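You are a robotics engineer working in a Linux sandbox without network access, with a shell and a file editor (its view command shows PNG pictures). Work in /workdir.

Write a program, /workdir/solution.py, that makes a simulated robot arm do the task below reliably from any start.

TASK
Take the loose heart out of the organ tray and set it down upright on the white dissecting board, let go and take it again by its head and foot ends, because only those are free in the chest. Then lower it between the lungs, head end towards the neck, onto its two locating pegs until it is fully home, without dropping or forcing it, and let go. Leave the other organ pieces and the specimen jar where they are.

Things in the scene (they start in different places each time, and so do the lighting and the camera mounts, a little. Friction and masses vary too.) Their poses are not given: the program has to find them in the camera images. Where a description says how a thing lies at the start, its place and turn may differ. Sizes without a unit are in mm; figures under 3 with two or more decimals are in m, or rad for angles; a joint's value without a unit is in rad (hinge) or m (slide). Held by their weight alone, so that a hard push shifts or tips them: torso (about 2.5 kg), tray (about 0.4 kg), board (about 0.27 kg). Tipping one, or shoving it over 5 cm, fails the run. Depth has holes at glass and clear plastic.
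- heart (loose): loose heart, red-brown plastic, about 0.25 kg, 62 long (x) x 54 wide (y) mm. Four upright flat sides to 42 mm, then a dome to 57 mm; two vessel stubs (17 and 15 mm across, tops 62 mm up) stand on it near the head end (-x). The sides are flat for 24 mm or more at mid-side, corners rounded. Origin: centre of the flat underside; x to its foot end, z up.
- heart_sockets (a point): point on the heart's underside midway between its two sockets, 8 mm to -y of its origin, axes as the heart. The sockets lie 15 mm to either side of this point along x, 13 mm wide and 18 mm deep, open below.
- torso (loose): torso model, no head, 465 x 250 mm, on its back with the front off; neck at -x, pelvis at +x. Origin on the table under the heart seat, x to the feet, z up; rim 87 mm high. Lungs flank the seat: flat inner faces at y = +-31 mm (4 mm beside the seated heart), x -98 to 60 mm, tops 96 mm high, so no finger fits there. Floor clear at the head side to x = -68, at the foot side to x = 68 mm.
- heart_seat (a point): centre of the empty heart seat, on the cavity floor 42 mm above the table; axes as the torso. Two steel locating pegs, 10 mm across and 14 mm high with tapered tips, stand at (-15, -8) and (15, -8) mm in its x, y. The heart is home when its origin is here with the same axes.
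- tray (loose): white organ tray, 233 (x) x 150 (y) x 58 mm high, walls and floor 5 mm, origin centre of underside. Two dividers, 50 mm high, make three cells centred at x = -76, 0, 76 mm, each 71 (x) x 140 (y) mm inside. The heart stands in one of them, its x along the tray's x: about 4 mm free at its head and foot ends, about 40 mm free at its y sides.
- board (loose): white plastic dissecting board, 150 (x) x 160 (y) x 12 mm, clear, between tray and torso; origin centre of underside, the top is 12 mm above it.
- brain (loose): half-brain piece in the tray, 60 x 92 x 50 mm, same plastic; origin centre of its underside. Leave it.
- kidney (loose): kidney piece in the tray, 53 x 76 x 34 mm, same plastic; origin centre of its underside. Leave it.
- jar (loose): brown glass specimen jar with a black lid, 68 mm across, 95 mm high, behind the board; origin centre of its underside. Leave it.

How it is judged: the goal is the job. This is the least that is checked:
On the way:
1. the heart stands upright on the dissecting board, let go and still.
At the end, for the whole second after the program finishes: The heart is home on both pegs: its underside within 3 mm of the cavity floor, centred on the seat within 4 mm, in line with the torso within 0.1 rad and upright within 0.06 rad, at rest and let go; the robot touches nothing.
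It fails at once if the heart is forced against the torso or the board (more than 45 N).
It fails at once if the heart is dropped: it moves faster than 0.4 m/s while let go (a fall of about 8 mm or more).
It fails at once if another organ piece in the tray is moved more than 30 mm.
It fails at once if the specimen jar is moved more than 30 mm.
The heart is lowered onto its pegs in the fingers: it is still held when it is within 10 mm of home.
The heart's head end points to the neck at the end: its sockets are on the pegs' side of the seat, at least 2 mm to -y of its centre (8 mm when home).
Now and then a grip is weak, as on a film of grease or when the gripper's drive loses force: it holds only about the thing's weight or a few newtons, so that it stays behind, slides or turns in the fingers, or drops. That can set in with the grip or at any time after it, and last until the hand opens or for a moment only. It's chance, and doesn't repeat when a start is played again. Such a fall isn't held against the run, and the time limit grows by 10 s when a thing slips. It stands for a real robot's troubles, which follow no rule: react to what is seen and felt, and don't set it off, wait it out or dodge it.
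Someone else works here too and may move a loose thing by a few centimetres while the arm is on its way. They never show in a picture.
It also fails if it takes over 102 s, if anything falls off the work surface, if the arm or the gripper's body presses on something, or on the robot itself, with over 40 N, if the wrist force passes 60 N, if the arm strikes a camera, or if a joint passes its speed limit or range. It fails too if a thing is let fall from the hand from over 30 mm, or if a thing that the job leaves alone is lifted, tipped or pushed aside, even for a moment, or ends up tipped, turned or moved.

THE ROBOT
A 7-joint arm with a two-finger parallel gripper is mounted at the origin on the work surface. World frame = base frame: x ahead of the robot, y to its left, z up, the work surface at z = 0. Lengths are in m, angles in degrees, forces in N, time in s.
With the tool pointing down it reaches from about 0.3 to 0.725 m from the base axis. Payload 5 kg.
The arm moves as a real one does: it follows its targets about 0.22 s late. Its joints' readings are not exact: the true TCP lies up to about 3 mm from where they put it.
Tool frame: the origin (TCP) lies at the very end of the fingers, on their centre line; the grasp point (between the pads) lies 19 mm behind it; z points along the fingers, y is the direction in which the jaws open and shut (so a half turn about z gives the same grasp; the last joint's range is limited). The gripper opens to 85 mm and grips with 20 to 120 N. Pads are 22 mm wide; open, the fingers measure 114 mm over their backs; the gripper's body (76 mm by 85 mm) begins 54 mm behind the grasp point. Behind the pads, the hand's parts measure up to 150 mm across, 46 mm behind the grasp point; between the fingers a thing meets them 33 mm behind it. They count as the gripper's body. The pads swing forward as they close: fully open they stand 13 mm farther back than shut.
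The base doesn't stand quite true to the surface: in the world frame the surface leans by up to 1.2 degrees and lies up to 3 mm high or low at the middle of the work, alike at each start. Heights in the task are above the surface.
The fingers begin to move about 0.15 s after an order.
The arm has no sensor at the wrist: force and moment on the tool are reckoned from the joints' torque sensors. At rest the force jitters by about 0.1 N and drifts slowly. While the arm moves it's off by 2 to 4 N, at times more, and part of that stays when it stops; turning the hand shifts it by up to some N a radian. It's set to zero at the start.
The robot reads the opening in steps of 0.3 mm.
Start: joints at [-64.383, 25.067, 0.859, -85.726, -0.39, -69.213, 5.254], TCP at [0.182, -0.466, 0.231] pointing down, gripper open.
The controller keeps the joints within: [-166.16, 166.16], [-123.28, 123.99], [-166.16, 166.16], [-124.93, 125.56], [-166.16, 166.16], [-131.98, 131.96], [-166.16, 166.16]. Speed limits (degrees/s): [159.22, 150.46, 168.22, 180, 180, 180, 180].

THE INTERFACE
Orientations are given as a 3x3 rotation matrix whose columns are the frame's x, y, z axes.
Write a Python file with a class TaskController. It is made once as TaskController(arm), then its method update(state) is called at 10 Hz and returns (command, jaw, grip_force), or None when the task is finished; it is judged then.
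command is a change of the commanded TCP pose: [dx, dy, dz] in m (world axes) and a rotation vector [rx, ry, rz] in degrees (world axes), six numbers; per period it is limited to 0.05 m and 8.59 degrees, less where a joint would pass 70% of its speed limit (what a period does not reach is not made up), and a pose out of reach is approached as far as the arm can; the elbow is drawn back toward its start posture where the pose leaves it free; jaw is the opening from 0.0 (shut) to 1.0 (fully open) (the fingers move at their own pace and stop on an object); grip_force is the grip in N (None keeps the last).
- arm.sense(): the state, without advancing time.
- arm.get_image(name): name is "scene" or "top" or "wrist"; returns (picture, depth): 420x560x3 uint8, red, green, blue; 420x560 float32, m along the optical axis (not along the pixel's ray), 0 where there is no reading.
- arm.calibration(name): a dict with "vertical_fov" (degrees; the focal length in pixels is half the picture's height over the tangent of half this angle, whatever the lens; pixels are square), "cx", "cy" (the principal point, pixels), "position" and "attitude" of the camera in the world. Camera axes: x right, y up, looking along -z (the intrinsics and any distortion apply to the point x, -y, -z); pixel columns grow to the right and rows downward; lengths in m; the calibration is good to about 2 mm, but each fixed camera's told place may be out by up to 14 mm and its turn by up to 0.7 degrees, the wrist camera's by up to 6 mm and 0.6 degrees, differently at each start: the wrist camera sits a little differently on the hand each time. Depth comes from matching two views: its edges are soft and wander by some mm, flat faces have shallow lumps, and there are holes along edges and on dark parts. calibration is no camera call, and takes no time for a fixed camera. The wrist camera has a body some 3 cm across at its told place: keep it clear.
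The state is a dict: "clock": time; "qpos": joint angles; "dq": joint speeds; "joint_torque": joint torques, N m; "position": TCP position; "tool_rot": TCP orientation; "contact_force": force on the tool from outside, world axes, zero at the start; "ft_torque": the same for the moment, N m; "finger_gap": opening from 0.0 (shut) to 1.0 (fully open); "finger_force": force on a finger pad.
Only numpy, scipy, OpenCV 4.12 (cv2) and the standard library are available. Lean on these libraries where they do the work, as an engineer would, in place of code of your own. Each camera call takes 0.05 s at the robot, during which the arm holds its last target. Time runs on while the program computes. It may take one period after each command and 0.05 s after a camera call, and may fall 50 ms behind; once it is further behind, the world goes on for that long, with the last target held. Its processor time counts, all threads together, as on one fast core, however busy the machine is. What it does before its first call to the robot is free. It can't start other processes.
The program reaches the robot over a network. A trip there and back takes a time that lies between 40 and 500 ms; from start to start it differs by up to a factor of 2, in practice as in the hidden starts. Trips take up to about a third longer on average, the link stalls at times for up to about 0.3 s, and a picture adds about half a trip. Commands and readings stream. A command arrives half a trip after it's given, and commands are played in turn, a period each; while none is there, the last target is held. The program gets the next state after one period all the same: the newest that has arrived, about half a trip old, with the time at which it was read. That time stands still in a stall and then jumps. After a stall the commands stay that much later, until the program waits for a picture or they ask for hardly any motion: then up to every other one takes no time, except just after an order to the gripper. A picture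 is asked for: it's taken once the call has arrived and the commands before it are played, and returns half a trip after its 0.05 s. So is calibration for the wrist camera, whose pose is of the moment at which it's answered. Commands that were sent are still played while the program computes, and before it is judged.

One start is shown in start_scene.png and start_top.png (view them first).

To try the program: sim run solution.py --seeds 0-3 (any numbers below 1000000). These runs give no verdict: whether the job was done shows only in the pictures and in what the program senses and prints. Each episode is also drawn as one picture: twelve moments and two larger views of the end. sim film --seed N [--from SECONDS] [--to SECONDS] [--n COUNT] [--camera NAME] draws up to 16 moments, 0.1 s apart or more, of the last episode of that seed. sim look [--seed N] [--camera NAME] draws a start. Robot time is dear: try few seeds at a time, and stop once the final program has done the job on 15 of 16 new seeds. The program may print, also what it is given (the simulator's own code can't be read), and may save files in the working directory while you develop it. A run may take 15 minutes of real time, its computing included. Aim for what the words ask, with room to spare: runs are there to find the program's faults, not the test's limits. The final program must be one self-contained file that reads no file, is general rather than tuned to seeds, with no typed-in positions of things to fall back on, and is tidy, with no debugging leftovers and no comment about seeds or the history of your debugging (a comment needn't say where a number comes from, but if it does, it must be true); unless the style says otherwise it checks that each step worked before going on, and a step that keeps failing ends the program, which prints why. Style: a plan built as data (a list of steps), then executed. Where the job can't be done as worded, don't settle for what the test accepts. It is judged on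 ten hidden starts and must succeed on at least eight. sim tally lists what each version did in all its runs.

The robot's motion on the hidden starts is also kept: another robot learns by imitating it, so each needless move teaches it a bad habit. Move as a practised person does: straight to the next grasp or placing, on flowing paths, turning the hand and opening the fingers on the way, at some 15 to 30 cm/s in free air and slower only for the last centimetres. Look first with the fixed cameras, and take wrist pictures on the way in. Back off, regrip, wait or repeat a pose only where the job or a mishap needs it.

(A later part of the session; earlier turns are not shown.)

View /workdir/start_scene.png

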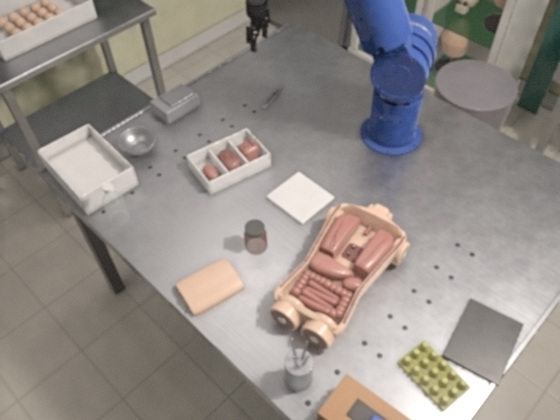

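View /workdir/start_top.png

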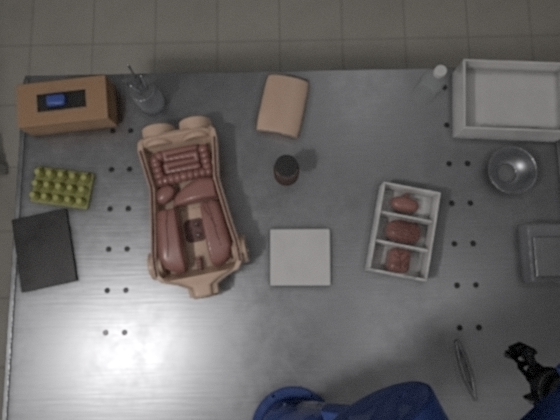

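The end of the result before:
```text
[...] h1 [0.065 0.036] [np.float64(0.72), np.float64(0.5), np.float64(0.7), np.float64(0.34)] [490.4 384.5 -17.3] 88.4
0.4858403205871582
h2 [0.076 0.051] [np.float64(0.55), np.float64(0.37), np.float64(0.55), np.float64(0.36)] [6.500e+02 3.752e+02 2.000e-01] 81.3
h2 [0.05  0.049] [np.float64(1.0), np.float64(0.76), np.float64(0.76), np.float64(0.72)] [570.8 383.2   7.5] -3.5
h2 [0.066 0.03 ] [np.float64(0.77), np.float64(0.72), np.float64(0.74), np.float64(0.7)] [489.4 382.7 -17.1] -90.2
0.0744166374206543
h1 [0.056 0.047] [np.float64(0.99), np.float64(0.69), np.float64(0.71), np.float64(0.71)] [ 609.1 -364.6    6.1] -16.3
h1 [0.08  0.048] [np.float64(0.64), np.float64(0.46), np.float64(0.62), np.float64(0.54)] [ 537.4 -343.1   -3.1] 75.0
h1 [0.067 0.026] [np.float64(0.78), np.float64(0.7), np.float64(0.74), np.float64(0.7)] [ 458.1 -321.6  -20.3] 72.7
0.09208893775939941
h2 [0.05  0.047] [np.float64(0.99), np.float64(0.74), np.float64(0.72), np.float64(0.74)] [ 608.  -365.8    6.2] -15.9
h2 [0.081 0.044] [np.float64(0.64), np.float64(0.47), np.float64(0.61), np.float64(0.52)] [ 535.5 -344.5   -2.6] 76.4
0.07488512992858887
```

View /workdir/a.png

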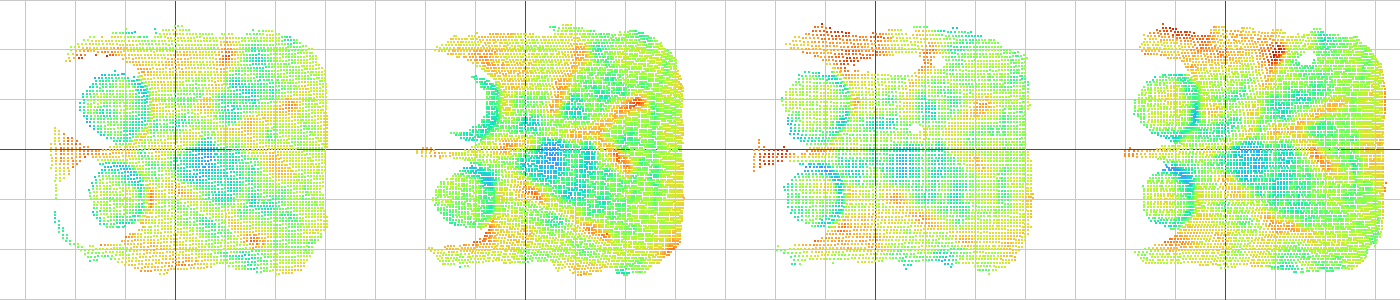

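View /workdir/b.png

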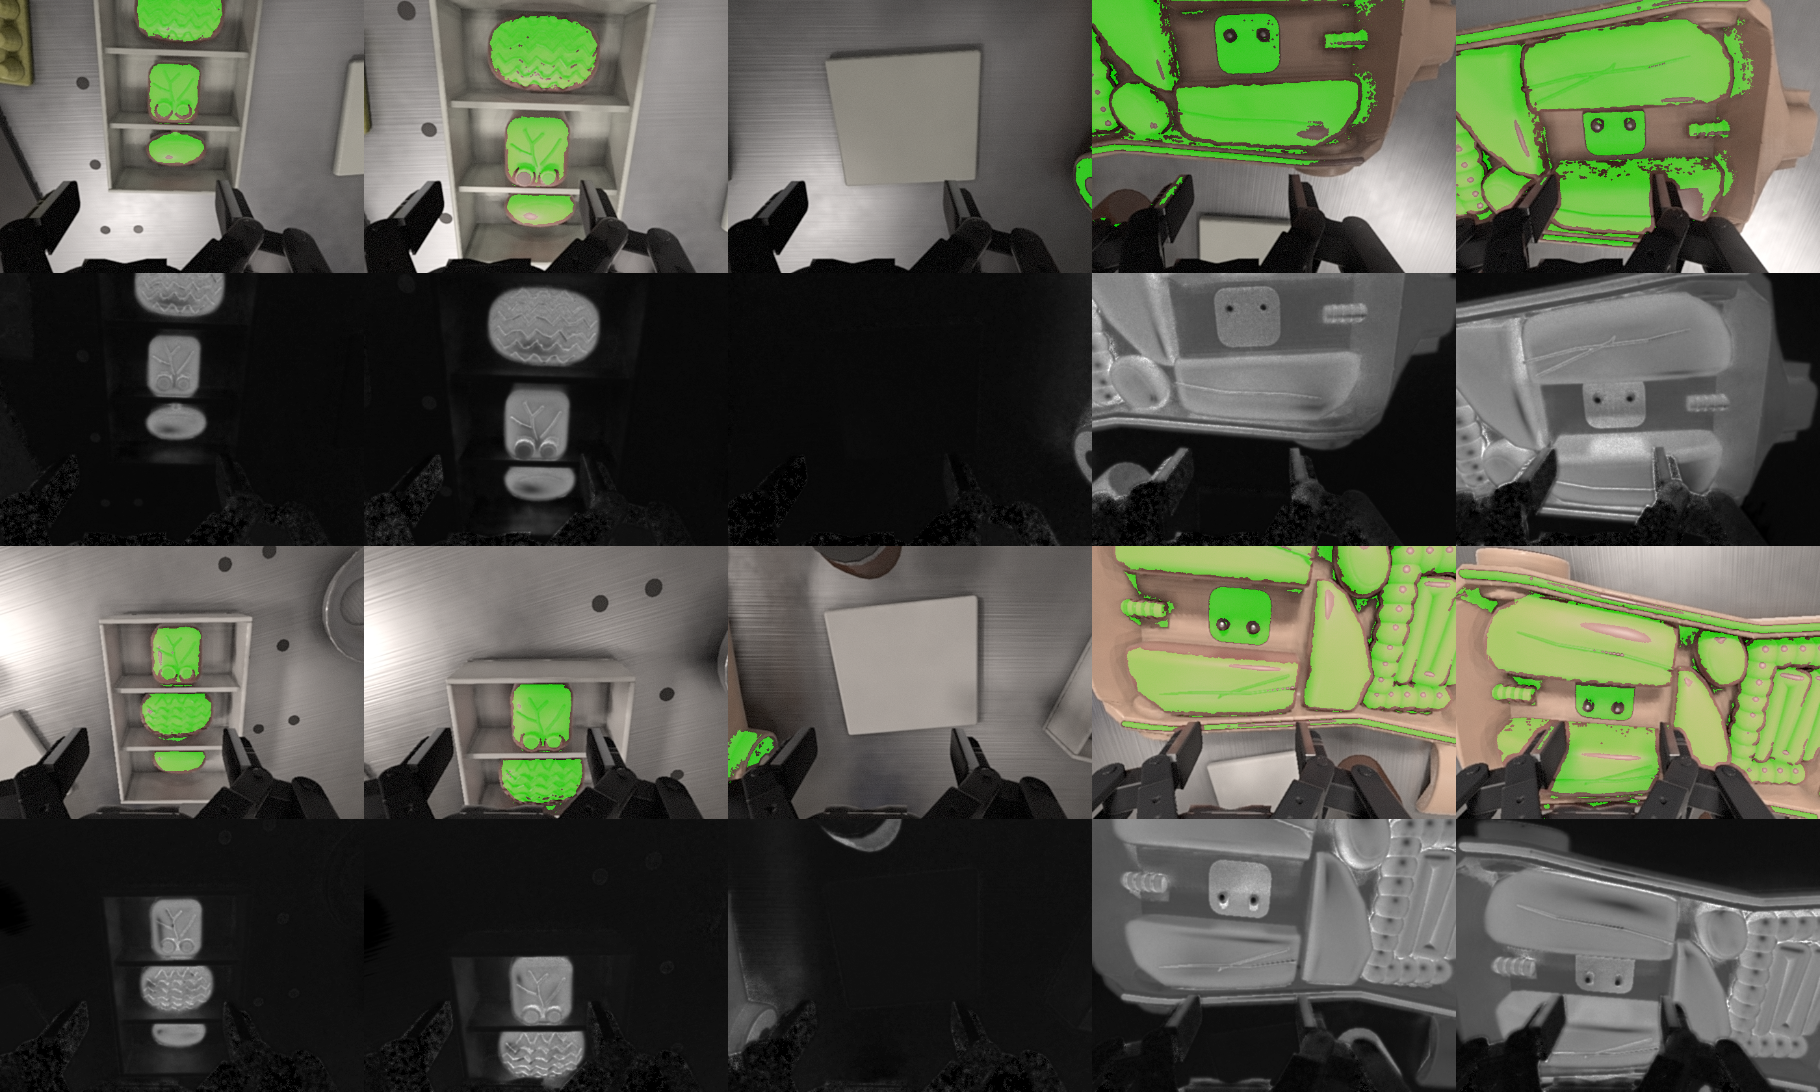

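```bash
cd /workdir; sed -i 's/self.red = self.valid & .*/self.red = self.valid \& (self.redness > 0.16)/' p1.py
cat > p2.py <<'E'


def find_heart(view, table, model, seat):
    """The pose of the heart, standing loose anywhere in a wrist picture."""
    height = table.height(view.points)
    mask = morph(view.red & view.smooth, cv2.MORPH_ERODE, 3) & (height > 0.02)
    parts = view.patches(mask, 0.001)
    x, y = np.abs(to_local(seat, view.points[mask])[:, :2]).T
    between_lungs = np.zeros_like(mask)
    between_lungs[mask] = (x < 0.05) & (y < 0.04) & (height[mask] > LUNG_HEIGHT - 0.01)
    best, best_share = None, 0.85
    for part in parts + view.patches(between_lungs, 0.001):
        points = thin_out(view.points[part], 300)
        centre, size, direction = rectangle(points)
        if size[0] > 0.075 or size[1] < 0.035:
            continue
        base = np.percentile(table.height(points), 97) - HEART_SIZE[2]
        for quarter in range(4):
            guess = table.upright(centre, base, direction + quarter * np.pi / 2)
            heart, share = model.fit(points, guess, free=(0, 1, 2, 5))
            if share > best_share and table.height(heart[:3, 3]) > -0.008:
                best, best_share = heart, share
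    if best is None:
        raise Mishap("the heart is not seen standing under the hand")
    return best


def spot_heart(view, table):
    """Rough pose of the heart in the top picture; its yaw is the tray's, if it is in the tray."""
    height = table.height(view.points)
    raised = view.valid & (height > 0.025) & (height < 0.075)
    found = []
    for part in view.patches(raised & view.red, 0.002):
        centre, size, direction = rectangle(view.points[part])
        top = np.percentile(height[part], 95)
        around = morph(part, cv2.MORPH_DILATE, 9) & ~morph(part, cv2.MORPH_DILATE, 5)
        if view.red[around].mean() < 0.3 and top > 0.045:
            found.append((np.abs(size - HEART_SIZE[:2]).sum() + abs(top - 0.064), centre, direction))
    if not found or min(found, key=lambda item: item[0])[0] > 0.035:
        raise Mishap("the top camera does not see the heart")
    _, centre, yaw = min(found, key=lambda item: item[0])
    for part in view.patches(morph(raised, cv2.MORPH_CLOSE, 5), 0.008):
        middle, size, direction = rectangle(view.points[part & raised & (height > 0.035)])
        if np.abs(size - TRAY_SIZE).max() < 0.025 and np.linalg.norm(middle - centre) < 0.1:
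            yaw = direction
    return table.upright(centre, 0.005, yaw)


def spot_board(view, table):
    """Rough pose of the middle of the board's top in the top picture."""
    height = table.height(view.points)
    level = view.valid & (np.abs(height - BOARD_HEIGHT) < 0.006) & ~view.red
    for part in view.patches(morph(level, cv2.MORPH_OPEN, 7), 0.017):
        centre, size, direction = rectangle(view.points[part])
        if np.abs(size - BOARD_SIZE).max() < 0.025:
            return table.upright(centre, BOARD_HEIGHT, direction)
    raise Mishap("the top camera does not see the board")


def find_board(view, table, guess):
    """The board's pose from a wrist picture, in which the hand may hide part of it."""
    local = to_local(guess, thin_out(view.points[view.smooth & ~view.red], 20000))
    local = local[(np.abs(local) < (0.15, 0.15, 0.024)).all(axis=1)]
    middle = local[(np.abs(local[:, :2]) < 0.06).all(axis=1)]
    if len(middle) < 100:
        raise Mishap("the board is not in view")
    top = mode(middle[:, 2])
    cell, reach = 0.003, 50
    index = tuple((np.rint(local[:, :2] / cell).astype(int) + reach).T)
    votes = np.zeros((2 * reach + 1,) * 2)
    votes[index] = np.where(np.abs(local[:, 2] - top) < BOARD_HEIGHT / 2, 1, -1)
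    score = ndimage.uniform_filter(votes, np.rint(np.array(BOARD_SIZE) / cell), mode="constant")
    offset = (np.mean(np.nonzero(score > score.max() - 0.005), axis=1) - reach) * cell
    if score.max() < 0.2 or np.linalg.norm(offset) > 0.08:
        raise Mishap("the board is not where it was")
    return guess @ shift(*offset, top)


def dark_patch(view, floor):
    """The largest part of the chest floor that has the seat's dark red colour."""
    values = (view.redness[floor] * 255).clip(0, 255).astype(np.uint8)
    threshold = cv2.threshold(values, 0, 255, cv2.THRESH_OTSU)[0] / 255
    parts = view.patches(morph(floor & (view.redness > threshold), cv2.MORPH_OPEN, 3), 0.001)
    if not parts:
        raise Mishap("the heart seat is not in view")
    return max(parts, key=np.count_nonzero)


def spot_seat(view, table):
    """Rough pose of the heart seat in the top picture: it is in the channel between the lungs."""
    height = table.height(view.points)
    floor = morph(view.valid & (np.abs(height - SEAT_HEIGHT) < 0.01), cv2.MORPH_OPEN, 9)
    points, heights = view.points[view.valid], height[view.valid]
    for channel in view.patches(floor, 0.004):
        centre, _, direction = rectangle(view.points[channel])
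        x, y, _ = to_local(table.upright(centre, 0, direction), points).T
        flanks = [heights[(np.abs(x) < 0.04) & (np.abs(y - side) < 0.012)] for side in (-0.05, 0.05)]
        if min(np.count_nonzero(flank > LUNG_HEIGHT - 0.02) for flank in flanks) < 100:
            continue
        body = x[(np.abs(y) < 0.07) & (np.abs(x) < 0.3) & (heights > 0.03)]
        centre = rectangle(view.points[dark_patch(view, channel)])[0]
        return table.upright(centre, SEAT_HEIGHT, direction + (np.pi if body.mean() < 0 else 0))
    raise Mishap("the top camera does not see the chest")


def find_seat(view, guess):
    """The seat's pose from its dark patch in a wrist picture, checked against the two pegs."""
    local = to_local(guess, view.points)
    near = view.valid & (np.abs(local) < (0.1, 0.08, 0.025)).all(axis=-1)
    if np.count_nonzero(near & view.smooth) < 2000:
        raise Mishap("the chest floor is not in view")
    level = mode(local[near & view.smooth, 2])
    floor = near & (np.abs(local[..., 2] - level) < 0.004)
    patch = dark_patch(view, floor)
    seat = guess @ shift(0, 0, np.median(local[patch, 2]))
    centre, size, direction = rectangle(view.on_plane(patch, seat))
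    seat = seat @ shift(*centre, 0) @ turn("z", wrap(direction, np.pi / 2))
    local = to_local(seat, view.points[near])
    tops = local[(local[:, 2] > 0.004) & (np.abs(local[:, :2]) < (0.027, 0.02)).all(axis=1)]
    pegs = [tops[np.linalg.norm(tops[:, :2] - peg, axis=1) < 0.01] for peg in PEGS]
    if min(len(peg) for peg in pegs) < 15:
        raise Mishap("the pegs are not in view")
    pegs = np.array([np.average(peg[:, :2], axis=0, weights=peg[:, 2] - 0.004) for peg in pegs])
    DEBUG("seat", size * 1e3, (pegs - PEGS).ravel() * 1e3)
    if size[1] < 0.045 or size[0] > 0.07 or np.abs(pegs - PEGS).max() > 0.004:
        raise Mishap("the seat is partly hidden")
    return seat


def camera_shift(points):
    """How far the wrist camera misplaces things, from its points of the open pads (tool frame)."""
    x, y, z = points.T
    pads = (np.abs(y) > 0.033) & (np.abs(y) < 0.056) & (np.abs(x) < 0.02)
    middle = pads & (z > -0.043) & (z < -0.027)
    if min(np.count_nonzero(middle & (y < 0)), np.count_nonzero(middle & (y > 0))) < 100:
        raise Mishap("the finger pads are not in view")
    front = mode(x[middle & (x > 0.002)])
    behind = (x < front - 0.003) & (x > front - 0.016)
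    centre = (mode(y[middle & behind & (y < 0)]) + mode(y[middle & behind & (y > 0)])) / 2
    heel = mode(z[pads & behind & (np.abs(y - centre) > JAW_SPAN / 2 + 0.001)
                  & (np.abs(z - PAD_HEEL) < 0.008)])
    return np.array([front - PAD_FRONT, centre, heel - PAD_HEEL])
E
cat > t2.py <<'E'
exec(open('p1.py').read()+open('p2.py').read())
import pickle,glob,time
np.set_printoptions(precision=1,suppress=True)
DEBUG=print
def S(F): return (F[:3,3]*1e3),round(np.degrees(yaw_of(F)),1)
M=HeartModel()
for i,fn in enumerate(sorted(glob.glob('d/c*.pkl'))):
    d=pickle.load(open(fn,'rb')); im,dep,c=d['top']; rays=camera_rays(c); t=time.process_time()
    v=View(im,dep,rays,pose(c['attitude'],c['position']))
    P=v.points; v.valid&=(P[...,0]>.2)&(P[...,0]<.95)&(abs(P[...,1])<.6)&(abs(P[...,2])<.16)
    Q=thin_out(P[v.valid],5000); T=Plane(Q,np.median(Q[:,2]),(.02,.01,.005,.004))
    h,b,s=spot_heart(v,T),spot_board(v,T),spot_seat(v,T); print(S(h),S(b),S(s),time.process_time()-t)
    im,dep,c=d['wrist']; st=d['st']; v=View(im,dep,camera_rays(c),pose(c['attitude'],c['position']))
    print('shift',1e3*camera_shift(to_local(pose(st['tool_rot'],st['position']),v.points[v.valid&(v.depth<.17)])))
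    if i in(1,3):
        log,pics=pickle.load(open('d/e1548.pkl' if i==1 else 'd/e1545.pkl','rb'))
        for tag,im,dep,c,st in pics:
            rays=camera_rays(c); t=time.process_time(); v=View(im,dep,rays,pose(c['attitude'],c['position']))
            try:
                if tag[0] in 'hb': print('  shift',1e3*camera_shift(to_local(pose(st['tool_rot'],st['position']),v.points[v.valid&(v.depth<.17)])))
                print(' ',tag,S(find_heart(v,T,M,s) if tag[0]=='h' else find_board(v,T,b) if tag=='b' else find_seat(v,s)),time.process_time()-t)
            except Mishap as e: print(tag,e)
E
OMP_NUM_THREADS=1 python3 t2.py
```

```text
(array([ 562.6, -222. ,   16.1]), np.float64(6.3)) (array([437.5,  39.8,  22.4]), np.float64(88.1)) (array([504.5, 308.7,  53.7]), np.float64(-10.4)) 0.3025476719999993
shift [-3.5  2.1 -3.2]
(array([ 626.3, -361.9,   11.9]), np.float64(-16.5)) (array([522.8, -53.3,  17.9]), np.float64(-82.6)) (array([514.5, 220. ,  48.5]), np.float64(-8.9)) 0.07428476099999948
shift [-4.9  0.6  0.5]
  shift [-5.   0.8  0.5]
  h1 (array([ 609.3, -364.5,    6.1]), np.float64(-15.0)) 0.04477525099999902
  shift [-5.   1.1  0.5]
  h2 (array([ 608.5, -365.6,    6.2]), np.float64(-16.0)) 0.04884964699999905
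  shift [-3.1  0.5 -0.3]
  b (array([526.3, -67.9,  12.6]), np.float64(-82.6)) 0.024577656000001724
seat [61.1 53.7] [ 0.4  0.3 -0.7 -0.1]
  t1 (array([524.1, 201.4,  42.2]), np.float64(-9.7)) 0.03421068000000105
seat [61.4 39.8] [ 0.2  7.  -0.3  7.1]
t2 the seat is partly hidden
seat [61.6 38.7] [1.5 4.9 0.8 5.3]
shut the seat is partly hidden
(array([481.7, 258.9,   8.1]), np.float64(-12.3)) (array([453. , -20.4,  17. ]), np.float64(-89.1)) (array([ 479.9, -304.9,   49.5]), np.float64(-0.9)) 0.08970950300000169
shift [ 0.1  0.4 -3.3]
(array([563.3, 397.6,   4.5]), np.float64(-1.9)) (array([521.7, 107.7,   8.1]), np.float64(-85.5)) (array([ 554.5, -205.1,   35.1]), np.float64(10.8)) 0.07316255699999985
shift [-2.8 -4.2 -1.9]
  shift [-3.1 -4.3 -1.8]
  h1 (array([571.1, 383.8,   7.5]), np.float64(-3.1)) 0.048975234000000256
  shift [-2.9 -4.1 -1.6]
  h2 (array([571.2, 383.5,   7.4]), np.float64(-3.8)) 0.03949009399999959
  shift [-3.1 -4.5 -1.7]
  b (array([528.9,  91.7,  13.8]), np.float64(-85.5)) 0.021460456999999877
seat [61.6 54.7] [-0.2 -0.  -0.4  0.3]
  t1 (array([ 566.9, -217.6,   44.2]), np.float64(8.8)) 0.23542932900000046
seat [61.  46.8] [-0.3 -4.2  0.  -4.2]
t2 the seat is partly hidden
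seat [60.7 47.3] [-0.6 -4.  -0.3 -3.9]
shut the seat is partly hidden
```

```bash
cd /workdir; cat > p3.py <<'E'


# ---------------------------------------------------------------- motion

PERIOD = 0.1
FAST, NEAR, CREEP = 0.28, 0.12, 0.018  # m/s: in free air, close to things, into contact
ACCELERATION = 0.7
TURN_RADIUS = 0.21  # a turn of 1 rad is paced like a move of this length
WRIST_RANGE = np.radians(135)  # of the hand's yaw, to either side of the arm's direction
DOWN = turn("x", np.pi)

Via = namedtuple("Via", "pose speed blend", defaults=(FAST, 0.0))


def wrist_yaw(tool):
    """The hand's yaw, counted so that turning to it keeps the last joint within its range."""
    bearing = np.arctan2(tool[1, 3], tool[0, 3])
    return bearing + wrap(yaw_of(tool) - bearing)


def turning_cost(tools):
    """What it costs to turn the hand through these poses, one after the other."""
    yaws = np.array([wrist_yaw(tool) for tool in tools])
    bearings = np.array([np.arctan2(tool[1, 3], tool[0, 3]) for tool in tools])
    return (np.diff(yaws) ** 2).sum() + 100 * (np.abs(yaws - bearings) - WRIST_RANGE).clip(0).sum()


def raised(tool, height):
    return shift(0, 0, height) @ tool


def trajectory(start, vias):
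    """One pose per period along a path through the vias, with rounded corners, from rest to rest."""
    def coordinates(tool):
        tilt = Rotation.from_matrix((tool @ DOWN)[:3, :3]).as_euler("ZYX")[1:]
        return np.r_[tool[:3, 3], TURN_RADIUS * wrist_yaw(tool), TURN_RADIUS * tilt]

    def length(step):
        return np.maximum(np.linalg.norm(step[..., :3], axis=-1), np.linalg.norm(step[..., 3:], axis=-1))

    corners = [coordinates(start)] + [coordinates(via.pose) for via in vias]
    path, limits = [corners[0]], [0.0]

    def extend(bend, end, speed):
        begin = path[-1]
        count = int(length(end - begin) / 0.001) + 2
        if length(end - begin) > 1e-5:
            for u in np.arange(1, count + 1) / count:
                path.append((1 - u) ** 2 * begin + 2 * u * (1 - u) * bend + u ** 2 * end)
                limits.append(speed)

    for via, corner, onward in zip(vias, corners[1:], corners[2:] + corners[-1:]):
        back, ahead = path[-1] - corner, onward - corner
        entry = corner + back * min(1, via.blend / (length(back) + 1e-9))
        extend((path[-1] + entry) / 2, entry, via.speed)
        extend(corner, corner + ahead * min(0.5, via.blend / (length(ahead) + 1e-9)), via.speed)
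    if len(path) < 3:
        return []

    path, speeds = np.array(path), np.array(limits)
    steps = length(np.diff(path, axis=0))
    heading = np.diff(path[:, :3], axis=0) / steps[:, None]
    curvature = np.linalg.norm(np.diff(heading, axis=0), axis=1) / steps[1:]
    speeds[1:-1] = np.minimum(speeds[1:-1], np.sqrt(1.5 * ACCELERATION / (curvature + 1e-9)))
    speeds[-1] = 0
    for i, step in enumerate(steps):
        speeds[i + 1] = min(speeds[i + 1], np.sqrt(speeds[i] ** 2 + 2 * ACCELERATION * step))
    for i, step in reversed(list(enumerate(steps))):
        speeds[i] = min(speeds[i], np.sqrt(speeds[i + 1] ** 2 + 2 * ACCELERATION * step))
    times = np.r_[0, np.cumsum(2 * steps / (speeds[:-1] + speeds[1:]))]
    ticks = np.linspace(0, times[-1], int(np.ceil(times[-1] / PERIOD)) + 1)[1:]
    samples = np.array([np.interp(ticks, times, column) for column in path.T]).T
    rotations = Rotation.from_euler("ZYX", samples[:, 3:] / TURN_RADIUS).as_matrix()
    return [pose(rotation, sample[:3]) @ DOWN for rotation, sample in zip(rotations, samples)]


def tool_pose(state):
    return pose(state["tool_rot"], state["position"])


class Hand:
    """Moves the arm and the fingers. Its generators yield one command per period."""

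    GRIP_FORCE = 45.0
    COLLISION_FORCE = 18.0

    def __init__(self, state):
        self.state = state
        self.target = tool_pose(state)
        self.opening = JAW_SPAN
        self.held_gap = None

    @property
    def tool(self):
        return tool_pose(self.state)

    @property
    def gap(self):
        return self.state["finger_gap"] * JAW_SPAN

    @property
    def force(self):
        return self.state["contact_force"]

    def step_to(self, target):
        rotation = Rotation.from_matrix(target[:3, :3] @ self.target[:3, :3].T)
        command = np.r_[target[:3, 3] - self.target[:3, 3], rotation.as_rotvec(degrees=True)]
        self.target = target
        yield command, self.opening / JAW_SPAN, self.GRIP_FORCE
        if self.held_gap is not None and self.gap < self.held_gap - 0.004:
            self.held_gap = None
            raise Mishap("the heart slipped out of the fingers")

    def wait(self, done, periods):
        """Stay until done() or for so many periods; says whether it is done."""
        for _ in range(periods):
            if done():
                return True
            yield from self.step_to(self.target)
        return done()

    def arrive(self, tolerance):
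        yield from self.wait(lambda: np.linalg.norm(self.state["position"] - self.target[:3, 3]) < tolerance
                             and abs(wrap(yaw_of(self.tool) - yaw_of(self.target))) < tolerance / 0.1, 15)

    def move(self, *vias):
        """Follow a path through free air, giving way if the hand runs into something."""
        before = self.force
        for target in trajectory(self.target, vias):
            yield from self.step_to(target)
            if np.linalg.norm(self.force) > max(self.COLLISION_FORCE, np.linalg.norm(before) + 8):
                yield from self.give_way()
                raise Mishap("the hand ran into something")

    def give_way(self):
        """Take the target back to where the arm is, and a little farther from what it presses on."""
        back = shift(*(0.003 * self.force / np.linalg.norm(self.force))) @ self.tool
        while np.linalg.norm(offset := back[:3, 3] - self.target[:3, 3]) > 0.03:
            yield from self.step_to(shift(*(0.03 * offset / np.linalg.norm(offset))) @ self.target)
        yield from self.step_to(pose(self.target[:3, :3], back[:3, 3]))
        yield from self.arrive(0.003)

    def press_down(self, goal, force):
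        """Creep on down to the goal and a little beyond, until the hand is pushed back with this force.

        The target never leads the arm by much, which bounds the force however late it is felt.
        Returns how far above the goal the hand has stopped.
        """
        up = -goal[:3, 2] if tilt_of(goal) < 0.05 else np.array([0, 0, 1.0])
        above = lambda tool: (tool[:3, 3] - goal[:3, 3]) @ up
        start, free, stalled = above(self.target), deque([self.force[2]], maxlen=4), 0
        while stalled < 8:
            height = above(self.tool)
            if height > start - 0.001:
                free.append(self.force[2])
            elif self.force[2] - np.mean(free) > force:
                break
            lowest = max(-0.003, height - 0.007)
            step = np.clip(above(self.target) - lowest, 0, CREEP * PERIOD)
            stalled = stalled + 1 if step < 1e-4 and above(self.target) > -1 else 0
            yield from self.step_to(shift(*(-step * up)) @ self.target)
        height = above(self.tool)
        yield from self.step_to(shift(*(max(0, height - 0.0005 - above(self.target)) * up)) @ self.target)
        return height

    def close(self, width):
        """Close the fingers and check that they stop on a thing of this width."""
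        self.opening = 0.0
        gaps = deque([np.inf], maxlen=3)

        def stopped():
            if self.gap < width + 0.005:
                gaps.append(self.gap)
            return self.gap < width - 0.006 or (np.ptp(gaps) < 0.0007 and self.state["finger_force"] > 0.5)

        yield from self.wait(stopped, 25)
        if abs(self.gap - width) > 0.004:
            raise Mishap(f"the fingers stopped at {self.gap * 1000:.0f} mm, not on the heart")
        self.held_gap = self.gap

    def open(self, opening):
        self.held_gap, self.opening = None, opening
        if not (yield from self.wait(lambda: self.gap > opening - 0.009, 25)):
            raise Mishap("the fingers did not open")


# ---------------------------------------------------------------- the job

ENDS, SIDES = 0, 1  # the heart's axis along which the jaws close
GRIP_HEIGHT = 0.016  # of the TCP above the heart's underside
CLEARANCE = 0.022  # under the carried heart
FINGER_ROOM = 0.022  # opening beyond the heart's width


def grasp(axis, sign):
    """The tool's pose in the heart's frame, with the camera on the side of this sign."""
    yaw = sign * np.pi / 2 if axis == ENDS else (1 - sign) * np.pi / 2
    return shift(0, 0, GRIP_HEIGHT) @ turn("z", yaw) @ DOWN


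class Job:
    """What is known of the scene, and the steps' actions. An action may return the next step's name."""

    def __init__(self, arm):
        self.model = HeartModel()
        self.arm = arm
        self.hand = Hand(arm.sense())
        self.top, wrist = arm.calibration("top"), arm.calibration("wrist")
        self.top_rays, self.wrist_rays = camera_rays(self.top), camera_rays(wrist)
        self.mount = np.linalg.inv(self.hand.tool) @ pose(wrist["attitude"], wrist["position"])
        self.calibrated = False
        self.table = self.heart = self.board = self.seat = None
        self.axis, self.grip = SIDES, None  # how the heart is held: jaw axis, tool in the heart's frame

    # Looking

    def top_view(self):
        """A top picture, cut down to what the arm can reach, and the table as it appears there."""
        view = View(*self.arm.get_image("top"), self.top_rays, pose(self.top["attitude"], self.top["position"]))
        x, y, z = np.moveaxis(view.points, -1, 0)
        view.valid &= (x > 0.2) & (x < 0.95) & (np.abs(y) < 0.6) & (np.abs(z) < 0.16)
        points = thin_out(view.points[view.valid], 5000)
        return view, Plane(points, np.median(points[:, 2]), bands=(0.02, 0.01, 0.005, 0.004))

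    def wrist_view(self, tolerance=0.008):
        """A wrist picture, as soon as the hand is this close to its target, and the hand's pose in it."""
        yield from self.hand.arrive(tolerance)
        picture, depth = self.arm.get_image("wrist")
        tool = tool_pose(self.arm.sense())
        view = View(picture, depth, self.wrist_rays, tool @ self.mount)
        if not self.calibrated:
            error = camera_shift(to_local(tool, view.points[view.valid & (view.depth < 0.17)]))
            self.mount, self.calibrated = shift(*-error) @ self.mount, True
            view = View(picture, depth, self.wrist_rays, tool @ self.mount)
            points = thin_out(view.points[view.smooth & ~view.red], 5000)
            heights = self.table.height(points)
            self.table = Plane(points, points[:, 2] - heights + mode(heights[np.abs(heights) < 0.03], 0.0015),
                               bands=(0.004, 0.003, 0.002, 0.002))
            self.board = self.table.upright(self.board[:3, 3], BOARD_HEIGHT, yaw_of(self.board))
            self.seat = self.table.upright(self.seat[:3, 3], SEAT_HEIGHT, yaw_of(self.seat))
            DEBUG("shift", error * 1e3, "table", self.table.terms * 1e3)
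        return view, tool

    def measure_grip(self, view, tool):
        """Measure how the heart sits in the fingers: between the pads it can slide and turn."""
        x, y, z = np.moveaxis(to_local(tool, view.points), -1, 0)
        inside = (np.abs(x) < 0.05) & (np.abs(y) < HEART_SIZE[self.axis] / 2 - 0.003) & (z > -0.055) & (z < 0.032)
        points = view.points[morph(view.red & view.smooth, cv2.MORPH_ERODE, 3) & inside]
        if len(points) < 300:
            raise Mishap("the heart is not seen in the fingers")
        points = thin_out(points, 400)
        free = (1 - self.axis, 2, 3 + self.axis)
        expected = tool @ np.linalg.inv(self.grip)
        heart, share = self.model.fit(points, expected, free)
        if share < 0.9:
            pivot = shift(0, 0, 0.03)
            guesses = [raised(expected @ pivot @ turn("xy"[self.axis], angle) @ np.linalg.inv(pivot), -slide)
                       for angle in (-0.8, -0.4, 0, 0.4, 0.8) for slide in (0, 0.012)]
            heart, share = max((self.model.fit(points, guess, free) for guess in guesses), key=lambda fit: fit[1])
        DEBUG("grip", share, len(points), np.linalg.inv(expected) @ heart, np.linalg.inv(expected) @ self.model.fit(points, heart)[0])
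        if share < 0.7:
            raise Mishap("the heart's pose in the fingers is unclear")
        self.grip = np.linalg.inv(heart) @ tool

    # Planning

    def chest_side(self):
        """The side of the chest that faces away from the board: the camera leads the way there."""
        return -np.sign(to_local(self.seat, self.board[:3, 3])[1])

    def board_spot(self):
        """Where to stand the heart, turned so that the hand has the least turning left to do."""
        regrasp = grasp(ENDS, self.chest_side())
        spots = [self.board @ turn("z", yaw) for yaw in np.radians(np.arange(0, 360, 5))]
        return min(spots, key=lambda spot: turning_cost(
            [self.hand.target, spot @ self.grip, spot @ regrasp, self.seat @ regrasp]))

    def nearest_grasp(self, axis):
        return min((grasp(axis, 1), grasp(axis, -1)),
                   key=lambda grip: turning_cost([self.hand.target, self.heart @ grip]))

    def at_height(self, tool, height):
        """The same tool pose, moved up or down to this height above the table."""
        return raised(tool, height - self.table.height(tool[:3, 3]))

    # Steps

    def survey(self):
        view, self.table = self.top_view()
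        self.heart = spot_heart(view, self.table)
        self.board = spot_board(view, self.table)
        self.seat = spot_seat(view, self.table)
        yield from ()

    def approach_heart(self):
        start = self.hand.target
        look = self.at_height(self.heart @ self.nearest_grasp(SIDES) @ shift(-0.012, 0, 0), 0.115)
        # The arm sweeps round its base, high over whatever lies between.
        middle = look.copy()
        middle[:3, 3] = (start[:3, 3] + look[:3, 3]) / 2
        middle[:2, 3] *= max(1, 0.42 / np.linalg.norm(middle[:2, 3]))
        middle = self.table.upright(middle[:3, 3], 0.2, (wrist_yaw(start) + wrist_yaw(look)) / 2) @ DOWN
        self.hand.opening = JAW_SPAN
        yield from self.hand.move(Via(middle, blend=0.4), Via(look))
        view, _ = yield from self.wrist_view()
        self.heart = find_heart(view, self.table, self.model, self.seat)
        self.axis, self.grip = SIDES, self.nearest_grasp(SIDES)

    def take_heart(self):
        goal = self.heart @ self.grip
        self.hand.opening = min(JAW_SPAN, HEART_SIZE[self.axis] + FINGER_ROOM)
        aside = np.linalg.norm((goal - self.hand.target)[:2, 3])
        over = raised(goal, min(0.06, self.hand.target[2, 3] - goal[2, 3] - (0.01 if aside < 0.008 else 0)))
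        yield from self.hand.move(Via(over, blend=0.03), Via(raised(goal, 0.02)), Via(goal, NEAR))
        yield from self.hand.arrive(0.006)
        yield from self.hand.close(HEART_SIZE[self.axis])

    def carry_to_board(self):
        start, spot = self.hand.target, self.board_spot() @ self.grip
        in_chest = np.linalg.norm((start - self.seat)[:2, 3]) < 0.15
        height = (LUNG_HEIGHT if in_chest else TRAY_HEIGHT) + CLEARANCE + GRIP_HEIGHT + 0.005
        yield from self.hand.move(Via(self.at_height(start, height), blend=0.025),
                                  Via(self.at_height(spot, height), blend=0.07),
                                  Via(raised(spot, 0.04)))
        view, tool = yield from self.wrist_view()
        self.measure_grip(view, tool)
        self.board = find_board(view, self.table, self.board)

    def set_down(self):
        self.heart = self.board_spot()
        self.heart = self.table.upright(self.heart[:3, 3], self.table.height(self.board[:3, 3]),
                                        yaw_of(self.hand.target @ np.linalg.inv(self.grip)))
        goal = self.heart @ self.grip
        yield from self.hand.move(Via(raised(goal, 0.02), blend=0.012), Via(raised(goal, 0.005), NEAR))
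        height = yield from self.hand.press_down(goal, 4.0)
        DEBUG("board height", height * 1e3)
        if height > 0.006:
            raise Mishap("the heart touched down too early")
        yield from self.hand.open(JAW_SPAN)

    def turn_hand(self):
        self.axis, self.grip = ENDS, grasp(ENDS, self.chest_side())
        yield from self.hand.move(Via(raised(self.hand.target, 0.03), blend=0.015),
                                  Via(raised(self.heart @ self.grip, 0.045)))
        view, _ = yield from self.wrist_view()
        heart = find_heart(view, self.table, self.model, self.seat)
        DEBUG("on board", np.linalg.inv(self.heart) @ heart)
        self.heart = heart
        if not self.stands_on_board():
            raise Mishap("the heart does not stand on the board")

    def stands_on_board(self):
        return (np.abs(to_local(self.board, self.heart[:3, 3])) < (0.07, 0.07, 0.005)).all()

    def over_lung(self):
        """The tool's pose short of the seat, where the camera looks straight down between the lungs."""
        return self.at_height(self.seat @ grasp(ENDS, self.chest_side()) @ shift(-0.06, 0, 0),
                              LUNG_HEIGHT + CLEARANCE + GRIP_HEIGHT)

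    def carry_to_chest(self):
        look = self.over_lung()
        lifted = self.at_height(self.hand.target, self.table.height(look[:3, 3]))
        on_board = np.linalg.norm((lifted - self.seat)[:2, 3]) > 0.15
        yield from self.hand.move(Via(lifted, blend=0.06 if on_board else 0.015), Via(look))
        yield from self.hand.arrive(0.004)
        view, tool = yield from self.wrist_view(0.002)
        self.measure_grip(view, tool)
        self.seat = find_seat(view, self.seat)

    def lower_onto_pegs(self):
        goal = self.seat @ self.grip
        over = raised(goal, LUNG_HEIGHT - SEAT_HEIGHT + CLEARANCE)
        along = lambda height: self.seat @ shift(0, 0, height) @ self.grip
        yield from self.hand.move(Via(over, blend=0.015), Via(along(0.045), NEAR),
                                  Via(along(PEG_HEIGHT + 0.004), NEAR / 2))
        height = yield from self.hand.press_down(goal, 8.0)
        DEBUG("seat height", height * 1e3)
        if height > 0.0025:
            raise Mishap(f"the heart stopped {height * 1000:.0f} mm short of home")

    def let_go(self):
        yield from self.hand.open(HEART_SIZE[ENDS] + 0.018)
        yield from self.hand.move(Via(raised(self.hand.target, 0.075)))
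        view, _ = yield from self.wrist_view()
        self.heart = find_heart(view, self.table, self.model, self.seat)
        DEBUG("final", np.linalg.inv(self.seat) @ self.heart)


Step = namedtuple("Step", "name action on_failure")

PLAN = [
    Step("survey the table", Job.survey, None),
    Step("approach the heart", Job.approach_heart, None),
    Step("take it by its sides", Job.take_heart, None),
    Step("carry it to the board", Job.carry_to_board, None),
    Step("set it down", Job.set_down, None),
    Step("turn the hand", Job.turn_hand, None),
    Step("take it by its ends", Job.take_heart, None),
    Step("carry it to the chest", Job.carry_to_chest, None),
    Step("lower it onto the pegs", Job.lower_onto_pegs, None),
    Step("let go", Job.let_go, None),
]


class TaskController:
    def __init__(self, arm):
        self.job = Job(arm)
        self.commands = self.execute()

    def update(self, state):
        self.job.hand.state = state
        return next(self.commands, None)

    def execute(self):
        for step in PLAN:
            DEBUG(step.name)
            try:
                yield from step.action(self.job)
            except Mishap as mishap:
                print(f"{step.name}: {mishap}")
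                for _ in range(15): yield from self.job.hand.step_to(self.job.hand.target)
                self.job.arm.get_image('wrist'); self.job.arm.get_image('top')
                return
E
cat > dev.py <<'E'

import pickle,os
np.set_printoptions(precision=1,suppress=True,linewidth=200)
LOG=[];PICS=[];MSG=[];NOW=[0]
def F(a):
    if isinstance(a,np.ndarray) and a.shape==(4,4): return '%s/%s'%(a[:3,3]*1e3,Rotation.from_matrix(a[:3,:3]).as_rotvec(degrees=True))
    return '%.2f'%a if isinstance(a,float) else str(a)
def DEBUG(*a):
    m='%.1f '%NOW[0]+' '.join(map(F,a)); print(m); MSG.append(m)
class Spy:
    def __init__(s,a): s.a=a; s.sense=a.sense; s.calibration=a.calibration
    def get_image(s,n):
        s0=s.a.sense(); r=s.a.get_image(n); PICS.append((n,*r,s0,s.a.sense())); return r
Base=TaskController
class TaskController(Base):
    def __init__(s,arm): Base.__init__(s,Spy(arm))
    def update(s,st):
        NOW[0]=st['clock']
        try: r=Base.update(s,st)
        except Exception:
            import traceback; print(traceback.format_exc()); r=None
        LOG.append((st,s.job.hand.target,s.job.hand.opening))
        if r is None:
            fn='/workdir/d/r%d.pkl'%os.getpid(); print(fn)
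            j=s.job; pickle.dump(dict(log=LOG,pics=PICS,msg=MSG,mount=j.mount,wr=j.wrist_rays,top=j.top,seat=j.seat,board=j.board,terms=j.table.terms),open(fn,'wb'))
        return r
E
cat p1.py p2.py p3.py dev.py > run.py; sim run run.py --seeds 1-2
```

```text
seed 1: stopped at 12.06 s: the force at the wrist passed 60 N (12.06 s, 0.16 s of it while the program computed)
  peaks (forces smoothed over 0.04 s; joint_speed as a share of its limit): {'wrist_N': 60.43, 'joint_speed': 0.25}
  printed:
    numpy/_core/_methods.py:235: RuntimeWarning: invalid value encountered in subtract
      return um.subtract(
    0.1 survey the table
    0.1 approach the heart
    4.9 shift [-2.8 -4.  -1.7] table [ 9.2  3.1 -7.5]
    4.9 take it by its sides
    7.4 carry it to the board
    9.8 grip 1.00 400 [0.6 0.  1. ]/[-0.   0.5 -0. ] [0.6 0.3 1. ]/[0.4 0.5 0.4]
    9.8 set it down
    11.9 board height 0.11
seed 2: ran (23.02 s, 0.34 s of it while the program computed)
  peaks (forces smoothed over 0.04 s; joint_speed as a share of its limit): {'wrist_N': 48.05, 'joint_speed': 0.37}; upsets: ['board was moved 19 mm at 6.5 s']
  printed:
    numpy/_core/_methods.py:235: RuntimeWarning: invalid value encountered in subtract
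      return um.subtract(
    0.3 survey the table
    0.3 approach the heart
    2.9 shift [-5.   0.7  0.5] table [14.2 -3.5 -8.3]
    2.9 take it by its sides
    5.0 carry it to the board
    7.5 grip 1.00 400 [-0.2 -0.  -1.2]/[ 0. -0.  0.] [-0.2 -0.2 -1.2]/[-0.2  0.  -0.2]
    7.5 set it down
    9.2 board height 0.21
    9.8 turn the hand
    11.9 on board [-2.4 -2.   0.3]/[-0.   0.  -0.6]
    11.9 take it by its ends
    13.8 carry it to the chest
    15.8 grip 0.98 400 [ 0.   2.4 -1.3]/[ 1.4  0.  -0. ] [-1.6  1.9 -1.1]/[ 0.7 -0.  -0.3]
    15.8 seat [61.5 53.1] [ 0.5  0.1 -0.  -0.3]
    15.8 lower it onto the pegs
    19.6 seat height -0.75
    19.6 let go
    21.3 final [-1.3 -1.1 -0.3]/[-0.   0.  -1.3]
    /workdir/d/r3764.pkl
seed 1 drawn, picture: /workdir/pics/film_8_1.png
seed 2 drawn, picture: /workdir/pics/film_8_2.png
2 run
```

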